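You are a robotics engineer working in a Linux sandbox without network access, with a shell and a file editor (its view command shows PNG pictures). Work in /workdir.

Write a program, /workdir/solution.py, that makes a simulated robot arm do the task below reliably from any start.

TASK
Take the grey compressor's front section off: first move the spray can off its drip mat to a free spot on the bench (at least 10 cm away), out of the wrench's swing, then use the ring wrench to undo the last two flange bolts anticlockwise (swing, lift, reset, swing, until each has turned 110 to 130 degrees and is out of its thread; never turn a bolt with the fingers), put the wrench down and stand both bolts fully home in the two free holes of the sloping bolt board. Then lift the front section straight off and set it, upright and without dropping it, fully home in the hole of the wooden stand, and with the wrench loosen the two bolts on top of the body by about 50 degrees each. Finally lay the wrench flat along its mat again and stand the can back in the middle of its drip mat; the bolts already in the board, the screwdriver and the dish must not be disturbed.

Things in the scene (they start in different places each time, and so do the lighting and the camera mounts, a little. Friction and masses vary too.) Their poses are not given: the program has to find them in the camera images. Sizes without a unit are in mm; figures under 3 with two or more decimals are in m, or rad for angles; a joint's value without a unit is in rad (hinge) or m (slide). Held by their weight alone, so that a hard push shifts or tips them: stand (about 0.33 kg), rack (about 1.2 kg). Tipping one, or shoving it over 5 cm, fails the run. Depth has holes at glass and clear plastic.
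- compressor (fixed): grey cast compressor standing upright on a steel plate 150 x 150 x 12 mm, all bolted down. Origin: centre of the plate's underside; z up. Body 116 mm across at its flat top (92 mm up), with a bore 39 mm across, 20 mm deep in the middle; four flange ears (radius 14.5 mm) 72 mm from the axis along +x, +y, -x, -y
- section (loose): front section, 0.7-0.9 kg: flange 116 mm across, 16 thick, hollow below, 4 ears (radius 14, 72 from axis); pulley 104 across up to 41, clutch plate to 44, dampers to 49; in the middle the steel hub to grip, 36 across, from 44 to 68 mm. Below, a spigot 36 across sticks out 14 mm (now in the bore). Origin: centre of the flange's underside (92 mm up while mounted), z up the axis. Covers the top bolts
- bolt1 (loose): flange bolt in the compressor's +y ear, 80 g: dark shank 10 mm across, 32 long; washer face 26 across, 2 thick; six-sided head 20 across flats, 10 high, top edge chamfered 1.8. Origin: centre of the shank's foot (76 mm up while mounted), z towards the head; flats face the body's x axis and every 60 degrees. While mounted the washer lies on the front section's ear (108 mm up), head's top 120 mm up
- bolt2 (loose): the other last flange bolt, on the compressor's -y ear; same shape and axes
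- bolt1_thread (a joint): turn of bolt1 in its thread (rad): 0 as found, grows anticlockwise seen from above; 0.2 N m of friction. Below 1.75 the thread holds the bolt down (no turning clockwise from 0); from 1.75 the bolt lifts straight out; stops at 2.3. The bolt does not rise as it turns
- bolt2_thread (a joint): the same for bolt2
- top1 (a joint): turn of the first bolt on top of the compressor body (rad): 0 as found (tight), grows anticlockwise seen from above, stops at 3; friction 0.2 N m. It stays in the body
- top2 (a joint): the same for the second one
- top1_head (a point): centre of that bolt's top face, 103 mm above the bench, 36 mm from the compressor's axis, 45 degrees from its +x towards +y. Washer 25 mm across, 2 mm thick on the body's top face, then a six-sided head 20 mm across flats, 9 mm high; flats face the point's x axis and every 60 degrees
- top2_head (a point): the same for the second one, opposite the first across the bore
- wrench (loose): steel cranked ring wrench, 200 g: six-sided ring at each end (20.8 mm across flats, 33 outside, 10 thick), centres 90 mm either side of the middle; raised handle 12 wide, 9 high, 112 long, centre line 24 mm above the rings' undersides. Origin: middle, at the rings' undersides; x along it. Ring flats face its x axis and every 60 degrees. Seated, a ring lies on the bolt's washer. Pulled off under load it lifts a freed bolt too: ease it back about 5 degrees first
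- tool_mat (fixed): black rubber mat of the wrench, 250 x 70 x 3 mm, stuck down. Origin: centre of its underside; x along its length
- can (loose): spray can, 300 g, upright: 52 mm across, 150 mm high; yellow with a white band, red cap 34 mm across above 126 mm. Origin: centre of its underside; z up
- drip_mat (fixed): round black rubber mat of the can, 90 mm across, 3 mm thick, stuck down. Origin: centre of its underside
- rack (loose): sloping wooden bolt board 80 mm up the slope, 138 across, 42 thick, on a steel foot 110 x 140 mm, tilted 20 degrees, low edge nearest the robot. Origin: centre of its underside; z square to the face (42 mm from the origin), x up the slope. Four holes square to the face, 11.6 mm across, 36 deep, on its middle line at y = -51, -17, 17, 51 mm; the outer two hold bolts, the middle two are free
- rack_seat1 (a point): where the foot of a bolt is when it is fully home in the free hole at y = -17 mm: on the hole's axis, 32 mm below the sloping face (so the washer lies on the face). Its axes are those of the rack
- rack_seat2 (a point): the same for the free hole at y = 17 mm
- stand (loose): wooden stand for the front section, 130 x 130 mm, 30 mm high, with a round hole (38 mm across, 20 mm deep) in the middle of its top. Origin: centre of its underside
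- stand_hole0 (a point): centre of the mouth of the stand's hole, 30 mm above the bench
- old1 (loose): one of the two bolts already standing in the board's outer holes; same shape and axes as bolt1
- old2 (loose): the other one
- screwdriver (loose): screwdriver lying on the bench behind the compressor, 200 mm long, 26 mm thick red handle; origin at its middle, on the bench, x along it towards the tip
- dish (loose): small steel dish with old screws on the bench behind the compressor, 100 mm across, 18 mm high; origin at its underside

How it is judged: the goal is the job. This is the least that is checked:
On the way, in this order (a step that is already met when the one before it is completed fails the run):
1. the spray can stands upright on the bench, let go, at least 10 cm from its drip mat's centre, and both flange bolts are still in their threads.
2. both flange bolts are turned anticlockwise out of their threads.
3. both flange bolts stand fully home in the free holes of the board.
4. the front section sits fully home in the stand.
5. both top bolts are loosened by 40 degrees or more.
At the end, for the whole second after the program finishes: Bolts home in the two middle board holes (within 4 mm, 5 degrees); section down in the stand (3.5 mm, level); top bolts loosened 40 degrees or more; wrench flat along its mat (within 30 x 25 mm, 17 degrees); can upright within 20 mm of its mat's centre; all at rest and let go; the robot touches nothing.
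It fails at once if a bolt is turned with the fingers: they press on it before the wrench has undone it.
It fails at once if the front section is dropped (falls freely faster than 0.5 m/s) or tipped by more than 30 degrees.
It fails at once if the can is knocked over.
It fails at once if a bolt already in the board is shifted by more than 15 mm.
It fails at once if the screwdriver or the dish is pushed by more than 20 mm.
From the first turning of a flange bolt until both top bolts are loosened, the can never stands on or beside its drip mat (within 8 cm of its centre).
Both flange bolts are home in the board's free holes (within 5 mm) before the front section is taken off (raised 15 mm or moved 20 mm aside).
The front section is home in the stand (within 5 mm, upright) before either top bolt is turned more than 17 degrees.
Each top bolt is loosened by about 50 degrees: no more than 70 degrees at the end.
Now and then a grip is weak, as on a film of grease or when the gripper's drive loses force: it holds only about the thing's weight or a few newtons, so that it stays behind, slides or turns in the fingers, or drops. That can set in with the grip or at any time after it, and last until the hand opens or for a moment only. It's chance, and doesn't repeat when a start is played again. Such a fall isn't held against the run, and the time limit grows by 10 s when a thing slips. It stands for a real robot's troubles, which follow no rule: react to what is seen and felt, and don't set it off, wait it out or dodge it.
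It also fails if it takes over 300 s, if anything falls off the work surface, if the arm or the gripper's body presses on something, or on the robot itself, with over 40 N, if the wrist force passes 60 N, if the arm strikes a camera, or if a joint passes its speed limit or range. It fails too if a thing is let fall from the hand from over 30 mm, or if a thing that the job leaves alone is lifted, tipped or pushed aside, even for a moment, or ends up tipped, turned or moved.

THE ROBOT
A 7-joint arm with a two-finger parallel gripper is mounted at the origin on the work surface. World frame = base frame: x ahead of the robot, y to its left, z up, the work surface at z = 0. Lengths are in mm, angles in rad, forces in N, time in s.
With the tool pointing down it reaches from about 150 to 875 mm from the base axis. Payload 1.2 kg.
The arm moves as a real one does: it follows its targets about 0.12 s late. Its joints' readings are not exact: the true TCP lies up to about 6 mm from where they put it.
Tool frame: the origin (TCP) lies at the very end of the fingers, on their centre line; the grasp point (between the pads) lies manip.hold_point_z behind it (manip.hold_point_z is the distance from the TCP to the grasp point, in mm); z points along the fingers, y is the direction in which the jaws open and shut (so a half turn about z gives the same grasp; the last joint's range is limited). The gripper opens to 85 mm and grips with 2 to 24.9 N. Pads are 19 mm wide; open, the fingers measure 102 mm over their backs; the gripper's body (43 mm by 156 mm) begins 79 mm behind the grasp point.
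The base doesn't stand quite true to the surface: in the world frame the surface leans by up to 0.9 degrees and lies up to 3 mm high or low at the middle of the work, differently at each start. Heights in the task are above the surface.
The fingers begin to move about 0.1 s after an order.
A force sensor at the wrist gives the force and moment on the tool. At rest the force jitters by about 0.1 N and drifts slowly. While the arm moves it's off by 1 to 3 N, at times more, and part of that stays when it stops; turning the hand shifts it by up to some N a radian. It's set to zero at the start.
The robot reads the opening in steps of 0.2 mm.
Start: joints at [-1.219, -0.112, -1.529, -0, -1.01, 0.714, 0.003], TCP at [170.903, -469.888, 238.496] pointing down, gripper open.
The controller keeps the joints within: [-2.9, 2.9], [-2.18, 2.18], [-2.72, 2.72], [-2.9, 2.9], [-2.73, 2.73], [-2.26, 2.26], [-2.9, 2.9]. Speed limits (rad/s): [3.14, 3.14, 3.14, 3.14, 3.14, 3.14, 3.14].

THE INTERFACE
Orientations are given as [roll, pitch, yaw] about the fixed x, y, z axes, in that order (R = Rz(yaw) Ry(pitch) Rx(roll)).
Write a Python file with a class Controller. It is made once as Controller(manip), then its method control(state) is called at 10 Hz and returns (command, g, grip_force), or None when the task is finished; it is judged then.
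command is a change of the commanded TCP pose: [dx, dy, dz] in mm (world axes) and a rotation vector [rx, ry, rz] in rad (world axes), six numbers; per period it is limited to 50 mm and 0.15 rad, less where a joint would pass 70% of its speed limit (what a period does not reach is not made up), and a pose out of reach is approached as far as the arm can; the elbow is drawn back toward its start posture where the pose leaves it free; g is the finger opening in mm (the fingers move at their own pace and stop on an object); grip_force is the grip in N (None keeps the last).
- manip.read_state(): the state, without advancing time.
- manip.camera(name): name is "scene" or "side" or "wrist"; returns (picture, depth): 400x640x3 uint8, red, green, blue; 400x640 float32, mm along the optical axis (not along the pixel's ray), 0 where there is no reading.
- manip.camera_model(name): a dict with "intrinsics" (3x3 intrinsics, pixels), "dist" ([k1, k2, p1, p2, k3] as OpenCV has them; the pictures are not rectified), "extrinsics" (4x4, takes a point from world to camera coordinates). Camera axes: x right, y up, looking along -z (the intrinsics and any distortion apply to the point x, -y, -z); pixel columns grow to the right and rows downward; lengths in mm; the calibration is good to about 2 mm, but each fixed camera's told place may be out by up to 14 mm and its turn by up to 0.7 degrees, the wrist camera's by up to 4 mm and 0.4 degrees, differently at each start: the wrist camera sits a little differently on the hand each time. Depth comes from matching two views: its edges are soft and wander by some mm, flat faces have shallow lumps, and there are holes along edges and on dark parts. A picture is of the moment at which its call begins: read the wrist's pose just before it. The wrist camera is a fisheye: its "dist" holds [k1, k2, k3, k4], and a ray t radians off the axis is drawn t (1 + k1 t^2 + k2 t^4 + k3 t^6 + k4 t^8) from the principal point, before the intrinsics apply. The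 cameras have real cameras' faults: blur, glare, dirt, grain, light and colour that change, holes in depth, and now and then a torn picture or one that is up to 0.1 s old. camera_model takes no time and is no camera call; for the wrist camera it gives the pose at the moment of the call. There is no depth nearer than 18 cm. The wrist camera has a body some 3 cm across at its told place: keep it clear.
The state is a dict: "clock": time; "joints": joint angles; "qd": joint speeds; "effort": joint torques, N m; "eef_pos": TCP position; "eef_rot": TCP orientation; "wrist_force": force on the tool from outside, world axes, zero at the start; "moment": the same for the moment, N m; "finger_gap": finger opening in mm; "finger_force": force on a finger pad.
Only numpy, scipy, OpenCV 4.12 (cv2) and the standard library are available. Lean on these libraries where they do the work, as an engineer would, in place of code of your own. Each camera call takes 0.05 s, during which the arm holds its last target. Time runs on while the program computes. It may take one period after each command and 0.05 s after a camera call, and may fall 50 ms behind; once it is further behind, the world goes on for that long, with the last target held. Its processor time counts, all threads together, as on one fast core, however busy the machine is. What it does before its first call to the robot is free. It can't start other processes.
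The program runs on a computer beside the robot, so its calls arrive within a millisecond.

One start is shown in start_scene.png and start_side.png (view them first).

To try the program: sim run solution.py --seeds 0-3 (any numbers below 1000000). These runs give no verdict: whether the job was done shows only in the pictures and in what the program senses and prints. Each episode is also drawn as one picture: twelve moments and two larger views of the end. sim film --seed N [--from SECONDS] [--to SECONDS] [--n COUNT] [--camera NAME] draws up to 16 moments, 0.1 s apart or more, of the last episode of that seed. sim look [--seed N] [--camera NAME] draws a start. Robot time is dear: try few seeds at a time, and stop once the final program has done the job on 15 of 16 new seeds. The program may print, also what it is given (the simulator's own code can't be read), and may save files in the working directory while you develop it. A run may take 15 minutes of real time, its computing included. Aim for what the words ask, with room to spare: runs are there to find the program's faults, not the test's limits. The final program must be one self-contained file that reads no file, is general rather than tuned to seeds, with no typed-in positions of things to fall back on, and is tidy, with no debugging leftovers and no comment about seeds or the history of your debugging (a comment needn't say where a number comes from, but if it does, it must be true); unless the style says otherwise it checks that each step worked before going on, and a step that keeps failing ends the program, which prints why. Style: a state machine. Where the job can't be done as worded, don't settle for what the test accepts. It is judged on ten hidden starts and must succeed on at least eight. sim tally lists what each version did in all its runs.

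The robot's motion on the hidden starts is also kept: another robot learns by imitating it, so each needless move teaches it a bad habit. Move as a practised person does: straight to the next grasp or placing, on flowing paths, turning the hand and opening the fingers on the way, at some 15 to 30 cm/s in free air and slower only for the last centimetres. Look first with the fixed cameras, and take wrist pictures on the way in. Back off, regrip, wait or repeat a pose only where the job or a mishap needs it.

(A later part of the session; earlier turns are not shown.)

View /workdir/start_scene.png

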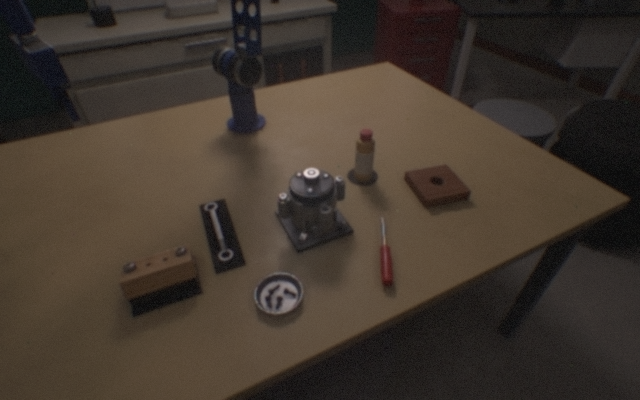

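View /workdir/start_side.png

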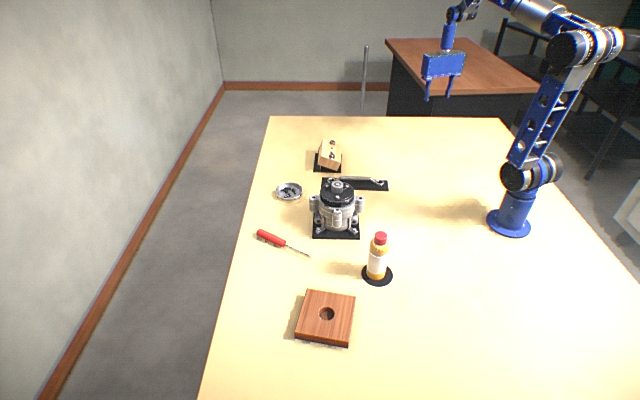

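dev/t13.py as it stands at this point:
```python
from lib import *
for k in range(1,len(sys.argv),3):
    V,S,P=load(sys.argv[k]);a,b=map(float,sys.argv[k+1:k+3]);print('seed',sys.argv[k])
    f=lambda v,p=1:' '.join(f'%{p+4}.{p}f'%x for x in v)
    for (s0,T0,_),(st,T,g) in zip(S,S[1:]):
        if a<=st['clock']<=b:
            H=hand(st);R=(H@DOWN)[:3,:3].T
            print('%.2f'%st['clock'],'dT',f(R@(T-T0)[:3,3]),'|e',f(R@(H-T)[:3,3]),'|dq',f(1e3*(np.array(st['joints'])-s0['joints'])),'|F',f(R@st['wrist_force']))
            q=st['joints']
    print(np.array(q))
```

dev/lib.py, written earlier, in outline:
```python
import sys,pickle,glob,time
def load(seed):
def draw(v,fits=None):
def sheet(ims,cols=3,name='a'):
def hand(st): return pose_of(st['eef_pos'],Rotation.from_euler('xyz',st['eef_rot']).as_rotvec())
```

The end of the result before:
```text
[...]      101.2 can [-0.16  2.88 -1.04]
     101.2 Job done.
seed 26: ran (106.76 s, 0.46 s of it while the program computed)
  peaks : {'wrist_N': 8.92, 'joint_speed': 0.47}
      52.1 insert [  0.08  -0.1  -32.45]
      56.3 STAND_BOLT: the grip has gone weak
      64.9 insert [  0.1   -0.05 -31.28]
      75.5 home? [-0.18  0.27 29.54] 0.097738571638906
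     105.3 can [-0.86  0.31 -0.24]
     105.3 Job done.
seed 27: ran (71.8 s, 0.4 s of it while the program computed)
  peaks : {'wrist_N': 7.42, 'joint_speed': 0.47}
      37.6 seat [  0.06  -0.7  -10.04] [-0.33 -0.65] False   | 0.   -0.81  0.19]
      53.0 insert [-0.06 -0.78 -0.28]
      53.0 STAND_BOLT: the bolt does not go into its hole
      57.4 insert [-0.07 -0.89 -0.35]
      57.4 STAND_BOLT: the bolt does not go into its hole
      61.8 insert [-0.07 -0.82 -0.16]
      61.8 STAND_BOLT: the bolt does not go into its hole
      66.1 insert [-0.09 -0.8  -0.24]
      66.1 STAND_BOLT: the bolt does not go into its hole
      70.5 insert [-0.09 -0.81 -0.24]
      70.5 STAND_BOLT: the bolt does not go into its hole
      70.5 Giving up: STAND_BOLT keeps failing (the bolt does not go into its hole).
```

```bash
cd /workdir; awk '$1>44 && $1<52.1' data/out21.txt; awk '$1>45 && $1<53.1' data/out27.txt; awk '$1>65 && $1<73' data/out19.txt;awk '$1>69 && $1<77' data/out22.txt; grep -h drift data/out{7,19,22,24,25,26}.txt;  python3 dev/t13.py 22 25.4 27.6
```

```bash
cd /workdir; cat > dev/t9.py <<'E'
from lib import *
ims=[]
for k in range(1,len(sys.argv),3):
    V,S,P=load(sys.argv[k]);a,b=map(float,sys.argv[k+1:k+3])
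    ims+=[cv2.putText(cv2.resize(draw(v)[20:330,270:410],None,fx=2.5,fy=2.5,interpolation=cv2.INTER_CUBIC),'%s %.1f'%(sys.argv[k],v.t),(5,20),0,.7,(0,255,255),2) for v in V if a<=v.t<=b and v.gap<23][-5:]
sheet(ims[:20],5)
E
python3 dev/t9.py 21 44 52.1 27 45 53.1
```

View /workdir/pics/a.png

```text
      45.1 bolt [-0.28 -0.02] turned 123.85709318668445
      46.2    head [ 0.44 -0.02 -7.6 ]
      48.7 rack [559.22 359.49  62.82] -8.526638933690817 [ -2.19 -12.33  60.34]
      48.7    head [ 0.44  0.05 -6.82]
      49.6    head [ 0.44  0.29 -6.98]
      49.6 drift [ 0.19 -0.07]
      49.8    ins [ -1.05  -1.05 -17.14] [ 0.15  0.15 -0.56] 0
      49.9    ins [ -2.04  -2.24 -13.37] [ 0.16 -0.24 -0.04] 0
      50.0    ins [-1.16 -1.16 -8.5 ] [0.13 0.21 0.07] 0
      50.1    ins [-0.4  -0.23 -4.61] [ 0.05 -0.4   0.18] 0
      50.2    ins [-0.07  0.05 -2.  ] [-0.08  0.06 -0.13] 0
      50.3    ins [-0.01  0.05 -0.25] [-0.13 -0.1  -0.11] 0
      50.4    ins [-0.05  0.    1.04] [-0.27  0.04 -1.12] 0
      50.5    ins [-0.27 -0.05  1.24] [ 0.46  0.72 -5.49] 1
      50.6    ins [-0.37 -0.08  1.32] [ 0.74  1.25 -7.  ] 2
      50.7    ins [-0.38 -0.07  1.32] [ 0.82  1.15 -6.93] 3
      50.8    ins [-0.38 -0.07  1.32] [ 0.79  0.9  -6.8 ] 4
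      50.9    ins [-0.38 -0.07  1.32] [ 0.81  0.93 -6.75] 5
      51.0    ins [-0.38 -0.07  1.32] [ 0.69  1.06 -6.83] 6
      51.1    ins [-0.38 -0.07  1.32] [ 0.66  0.88 -6.81] 7
      51.2    ins [-0.33 -0.08  1.33] [ 0.65  1.15 -7.02] 8
      51.3    ins [-0.32 -0.08  1.34] [ 0.63  1.15 -7.31] 9
      51.4    ins [-0.33 -0.09  1.34] [ 0.71  1.09 -7.27] 10
      51.5    ins [-0.4  -0.06  1.32] [ 0.86  0.9  -6.72] 11
      51.6    ins [-0.43 -0.05  1.35] [ 1.02  0.88 -7.9 ] 12
      51.7    ins [-0.48 -0.05  1.42] [ 1.1   0.98 -8.56] 13
      51.8    ins [-0.33 -0.55  1.55] [ 0.73  0.92 -7.56] 14
      51.9    ins [-0.12 -0.95  1.67] [ 0.36  0.99 -7.3 ] 15
      52.0    head [ 0.44  0.17 -7.15]
      52.0 insert [ 1.14  0.18 -1.5 ]
      52.0 STAND_BOLT: the bolt does not go into its hole
      45.4 bolt [-2.68  0.67] turned 117.81113298484843
      46.5    head [-0.68 -0.57 -7.6 ]
      49.8 rack [ 576.63 -348.23   62.12] -4.188150561706657 [-10.78   4.89  57.95]
      49.8    head [-0.68 -0.66 -7.73]
      50.7    head [-0.68 -0.64 -7.8 ]
      50.7 drift [ 0.26 -0.5 ]
      50.9    ins [  2.01   0.32 -15.46] [ 0.64  0.93 -0.53] 0
      51.0    ins [  0.58   0.81 -11.14] [-0.73  0.48  0.08] 0
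      51.0    ins [ 0.44  0.06 -6.65] [-0.2   0.56 -0.01] 0
      51.1    ins [ 0.2  -0.07 -3.54] [-0.31  0.76  0.12] 0
      51.2    ins [ 0.02 -0.04 -1.42] [-0.21  0.26  0.16] 0
      51.4    ins [-0.1   0.02 -0.11] [-0.15  0.24 -2.49] 0
      51.5    ins [-0.58  0.03  0.06] [ 0.88  0.09 -6.03] 1
      51.5    ins [-0.89  0.02  0.15] [ 1.24 -0.04 -6.57] 2
      51.6    ins [-0.81  0.05  0.16] [ 0.97 -0.21 -7.01] 3
      51.8    ins [-0.82  0.04  0.16] [ 1.   -0.02 -6.97] 4
      51.9    ins [-0.83  0.05  0.16] [ 1.06 -0.16 -7.08] 5
      52.0    ins [-0.82  0.04  0.15] [ 1.08 -0.19 -7.05] 6
      52.0    ins [-0.81  0.04  0.15] [ 0.84 -0.16 -6.98] 7
      52.1    ins [-0.8   0.05  0.16] [ 0.94 -0.11 -7.16] 8
      52.2    ins [-0.81  0.04  0.16] [ 1.02 -0.16 -7.09] 9
      52.4    ins [-0.8   0.04  0.16] [ 1.08 -0.08 -6.99] 10
      52.5    ins [-0.8   0.03  0.17] [ 0.92 -0.13 -6.99] 11
      52.5    ins [-0.92  0.02  0.18] [ 1.1  -0.05 -7.07] 12
      52.6    ins [-0.85  0.03  0.18] [ 0.96 -0.06 -7.21] 13
      52.8    ins [-0.87  0.02  0.19] [ 1.09  0.04 -7.55] 14
      52.9    ins [-0.72  0.01  0.18] [ 0.7   0.08 -7.19] 15
      53.0    head [-0.68 -0.69 -7.7 ]
      53.0 insert [-0.06 -0.78 -0.28]
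      53.0 STAND_BOLT: the bolt does not go into its hole
      66.2 section [ 0.15 -0.21 51.15]
      68.9    held True [ 0.23 -0.22 64.9 ]
      68.9    held True [ 0.14 -0.2  64.94]
      68.9 stand [578.44 363.88   4.32] [ 6.28 -4.11  2.97]
      70.4    held True [ 0.07 -0.2  64.49]
      70.4 drift [3.64 0.56 0.04]
      70.6    ins [  4.66  -1.98 -20.14] [ 1.28 -0.56 -0.68] 0
      70.7    ins [  0.22   0.56 -15.1 ] [ 0.55  0.41 -0.32] 0
      70.8    ins [ -3.27   2.39 -10.36] [-0.85  0.67 -0.11] 0
      70.9    ins [ 0.91 -0.16 -5.7 ] [-0.25  0.15  0.28] 0
      71.0    ins [ 2.36 -1.07 -2.22] [ 0.53 -0.34  0.3 ] 0
      71.1    ins [-0.42  0.48 -0.85] [-0.01  0.09 -0.28] 0
      71.2    ins [-1.86  1.33  0.01] [ 0.02  0.06 -2.01] 0
      71.3    ins [-1.7   1.23  0.08] [ 0.34 -0.07 -3.81] 0
      71.4    ins [-1.37  1.17  0.22] [ 0.56  0.26 -7.08] 1
      71.5    ins [-1.3   1.16  0.28] [ 0.71  0.3  -8.86] 2
      71.6    ins [-1.11  1.15  0.33] [ 0.82  0.71 -8.95] 3
      71.7    ins [-1.09  1.15  0.35] [ 0.98  0.66 -9.53] 4
      71.8    ins [-1.09  1.15  0.36] [ 0.9   0.81 -9.95] 5
      71.9    ins [-1.18  1.12  0.36] [  1.1    0.91 -10.43] 6
      72.0    ins [-1.16  1.08  0.36] [ 0.79  1.27 -9.79] 7
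      72.1    ins [-0.91  1.04  0.41] [ 0.52  1.8  -9.65] 8
      72.2    ins [-0.61  0.74  0.46] [ 0.3   1.62 -9.51] 9
      72.3    ins [-0.4   0.38  0.49] [-0.17  1.45 -9.31] 10
      72.4    ins [-0.09 -0.16  0.51] [-0.4   1.15 -8.93] 11
      72.5    ins [ 0.1  -0.34  0.56] [-0.01  1.45 -9.76] 12
      72.6    ins [-0.2  -0.41  0.49] [ 0.07  1.92 -9.77] 13
      72.7    ins [ 0.04 -0.87  0.54] [  0.03   1.61 -10.08] 14
      72.8    ins [ 0.07 -0.9   0.58] [  0.1    1.73 -10.71] 15
      72.9    held True [-1.61 -0.16 64.69]
      72.9 home? [ 1.03  0.91 43.18] 1.4129911348335222
      72.9 SET_SECTION: the front section does not go into the stand
      70.4 section [-0.1  -0.26 51.15]
      73.1    held True [-0.13 -0.24 65.52]
      73.1    held True [-0.17 -0.22 65.55]
      73.1 stand [ 581.39 -362.07    1.45] [33.64  0.31  2.78]
      74.6    held True [-0.15 -0.25 65.05]
      74.6 drift [-3.63 -2.44  0.01]
      74.7    ins [ -2.82   3.06 -20.52] [ 0.57  0.77 -1.49] 0
      74.8    ins [ -2.11   2.93 -13.21] [0.   0.35 0.38] 0
      74.9    ins [-1.56  1.56 -8.59] [ 0.06  0.56 -0.3 ] 0
      75.0    ins [-0.34 -0.33 -6.  ] [ 0.08  0.27 -0.44] 0
      75.1    ins [ 1.   -2.39 -4.13] [ 0.9  -0.63 -0.43] 0
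      75.2    ins [ 0.41 -1.06 -2.09] [0.31 0.18 0.11] 0
      75.3    ins [-0.16 -0.55 -0.87] [-0.05  0.48 -1.79] 0
      75.4    ins [-0.27 -0.58 -0.74] [ 0.25  0.68 -4.41] 1
      75.5    ins [-0.74 -0.6  -0.62] [ 0.51  0.14 -5.05] 2
      75.6    ins [-0.65 -0.6  -0.63] [ 0.27  0.53 -5.28] 3
      75.7    ins [-0.52 -0.6  -0.64] [ 0.09  0.58 -5.66] 4
      75.8    ins [-0.53 -0.56 -0.63] [ 0.01  0.41 -5.87] 5
      75.9    ins [-0.62 -0.56 -0.58] [-0.14  0.33 -6.97] 6
      76.0    ins [-0.7  -0.54 -0.54] [-0.26  0.53 -7.3 ] 7
      76.1    ins [-0.74 -0.53 -0.52] [ 0.1   0.43 -7.68] 8
      76.2    ins [-0.79 -0.53 -0.49] [-0.03  0.25 -7.88] 9
      76.3    ins [-0.89 -0.5  -0.47] [ 0.17  0.11 -7.97] 10
      76.4    ins [-0.83 -0.42 -0.47] [-0.1  -0.27 -7.5 ] 11
      76.5    ins [-0.75 -0.36 -0.44] [-0.15 -0.49 -8.86] 12
      76.6    ins [-0.85 -0.37 -0.37] [-0.43 -0.33 -9.88] 13
      76.7    ins [-0.7  -0.42 -0.39] [ -0.31   0.23 -10.06] 14
      76.8    ins [-0.73 -0.43 -0.39] [ -0.54   0.04 -10.2 ] 15
      76.9    held True [ 1.02 -0.26 64.9 ]
      76.9 home? [-0.33  0.3  44.53] 0.8620396344952054
      76.9 SET_SECTION: the front section does not go into the stand
      52.3 drift [ 0.26 -0.49]
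      62.7 drift [-0.02 -0.33]
      73.2 drift [-1.91 -0.78 -0.02]
      50.6 drift [ 0.11 -0.61]
      59.8 drift [-0.2  -0.11]
      70.4 drift [3.64 0.56 0.04]
      76.7 drift [ 3.16 -0.13  0.03]
      82.7 drift [3.67 0.39 0.03]
      88.9 drift [3.4  0.22 0.03]
      95.0 drift [3.12 0.11 0.02]
      53.5 drift [ 0.07 -0.24]
      64.0 drift [0.1  0.16]
      74.6 drift [-3.63 -2.44  0.01]
      80.8 drift [-3.49 -2.57  0.01]
      87.0 drift [-3.79 -2.35  0.01]
      93.2 drift [-3.75 -2.37  0.01]
      99.4 drift [-2.94 -3.23  0.01]
      50.1 drift [-0.11 -0.05]
      60.5 drift [ 0.09 -0.25]
      71.2 drift [ 0.73 -0.86 -0.  ]
      51.3 drift [-0.15 -0.12]
      60.7 drift [ 0.03 -0.14]
      71.2 drift [ 0.34  1.87 -0.  ]
      50.1 drift [ 0.22 -0.94]
      62.9 drift [-0.13 -0.22]
      73.4 drift [-1.27 -0.43  0.  ]
seed 22
25.48 dT   0.2   6.5  -0.4 |e   1.0  -8.9   3.2 |dq  14.1  -9.8  -8.6   2.4  -4.2  -1.8 116.6 |F   0.4   0.5  -1.3
25.57 dT   0.0   3.6  -2.3 |e   1.7  -4.6   5.0 |dq  13.2  -6.0  -6.5   1.9  -2.0  -2.2  87.3 |F   0.1   0.1  -1.8
25.68 dT   0.0   1.4  -3.7 |e   2.3   0.3   6.7 |dq  10.0  -2.5  -6.2   2.4  -0.1  -3.6  53.3 |F   0.1   1.0  -2.4
25.77 dT   0.1   0.3  -3.5 |e   1.3   1.2   6.6 |dq   2.1  -0.2  -6.9  -0.4   0.4  -4.6  25.4 |F  -0.0   0.2  -2.0
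25.93 dT   0.6  -1.2  -5.1 |e   0.4   2.7   7.2 |dq   0.2   0.0  -8.8   0.2   3.6  -6.1  10.1 |F  -0.3  -0.3  -1.7
26.02 dT  -0.1  -0.5  -3.6 |e   1.0   2.0   6.7 |dq  -2.2   2.7  -5.7   0.1   4.0  -5.5   0.1 |F  -0.3  -0.3  -2.5
26.12 dT  -0.1  -0.0  -2.5 |e   0.3   0.7   4.6 |dq  -3.0   3.0  -6.1   0.0   2.2  -4.3  -0.6 |F  -0.1   0.1  -1.9
26.23 dT   0.1   0.3  -1.8 |e  -0.3  -1.3   3.0 |dq  -3.7   2.1  -4.5   0.1   2.1  -3.6  -0.5 |F   0.3   0.1  -1.7
26.32 dT   0.1   0.5  -1.2 |e  -0.9  -3.5   1.9 |dq  -2.3   1.6  -3.0  -1.5   1.4  -2.5  -0.3 |F   0.1  -0.6  -2.1
26.43 dT   0.2   0.6  -1.1 |e  -0.6  -2.4   1.5 |dq   1.6   1.1  -2.0   2.0   1.1  -1.8  -0.7 |F   0.1  -0.1  -2.0
26.52 dT  -0.0  -0.0  -1.1 |e  -0.4  -1.6   1.4 |dq   1.6   0.8  -1.7   0.0   0.8  -1.5  -2.4 |F   0.1   0.1  -1.9
26.62 dT  -0.0  -0.2  -1.1 |e  -0.2  -0.9   1.3 |dq   1.1   0.7  -1.7   0.0   0.8  -1.5   2.1 |F   0.0  -0.0  -2.1
26.73 dT  -0.1  -0.2  -1.1 |e  -0.1  -0.4   1.2 |dq   0.5   0.6  -1.7   0.0   0.8  -1.4   1.0 |F   0.4  -0.0  -1.7
26.82 dT  -0.0  -0.1  -2.2 |e   0.1  -0.1   2.2 |dq   0.3   0.6  -1.9  -0.0   1.0  -1.7   0.2 |F   0.2  -0.3  -1.7
26.93 dT  -0.0  -0.1  -1.3 |e   0.0   0.1   1.6 |dq   0.2   0.9  -2.7  -0.0   1.2  -2.2   2.3 |F  -0.0  -0.2  -2.0
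27.02 dT  -0.0  -0.0  -1.1 |e  -0.0   0.2   1.2 |dq   0.2   0.8  -2.2   0.0   1.0  -1.8   2.2 |F  -0.1  -0.0  -1.8
27.12 dT  -0.0  -0.0  -1.1 |e   0.1   0.2   1.3 |dq   0.0   0.5  -1.6  -0.0   1.0  -1.5  -1.1 |F  -0.1  -0.2  -1.3
27.23 dT  -0.0  -0.0  -1.1 |e   0.4   0.0   1.7 |dq  -0.0   0.3  -1.2  -0.3   1.0  -1.4  -1.0 |F  -0.4  -0.3  -0.6
27.32 dT  -0.0  -0.0  -1.1 |e   0.7  -0.0   2.1 |dq  -0.0   0.3  -1.2   0.0   1.0  -1.5  -0.7 |F  -0.5  -0.0   0.5
27.43 dT   0.0  -0.0   2.1 |e   0.7  -0.1  -0.4 |dq  -0.0   0.1  -0.6  -0.0   0.4  -0.5  -0.3 |F  -0.8  -0.3   1.2
27.57 dT  -0.0  -1.8   0.9 |e   0.7   1.6  -1.3 |dq  -0.1   0.0  -0.0  -0.3   0.3   0.2  -3.4 |F  -0.6  -0.4   1.1
[-0.16 -0.05 -1.69 -0.01 -0.94  0.58 -0.24]
```

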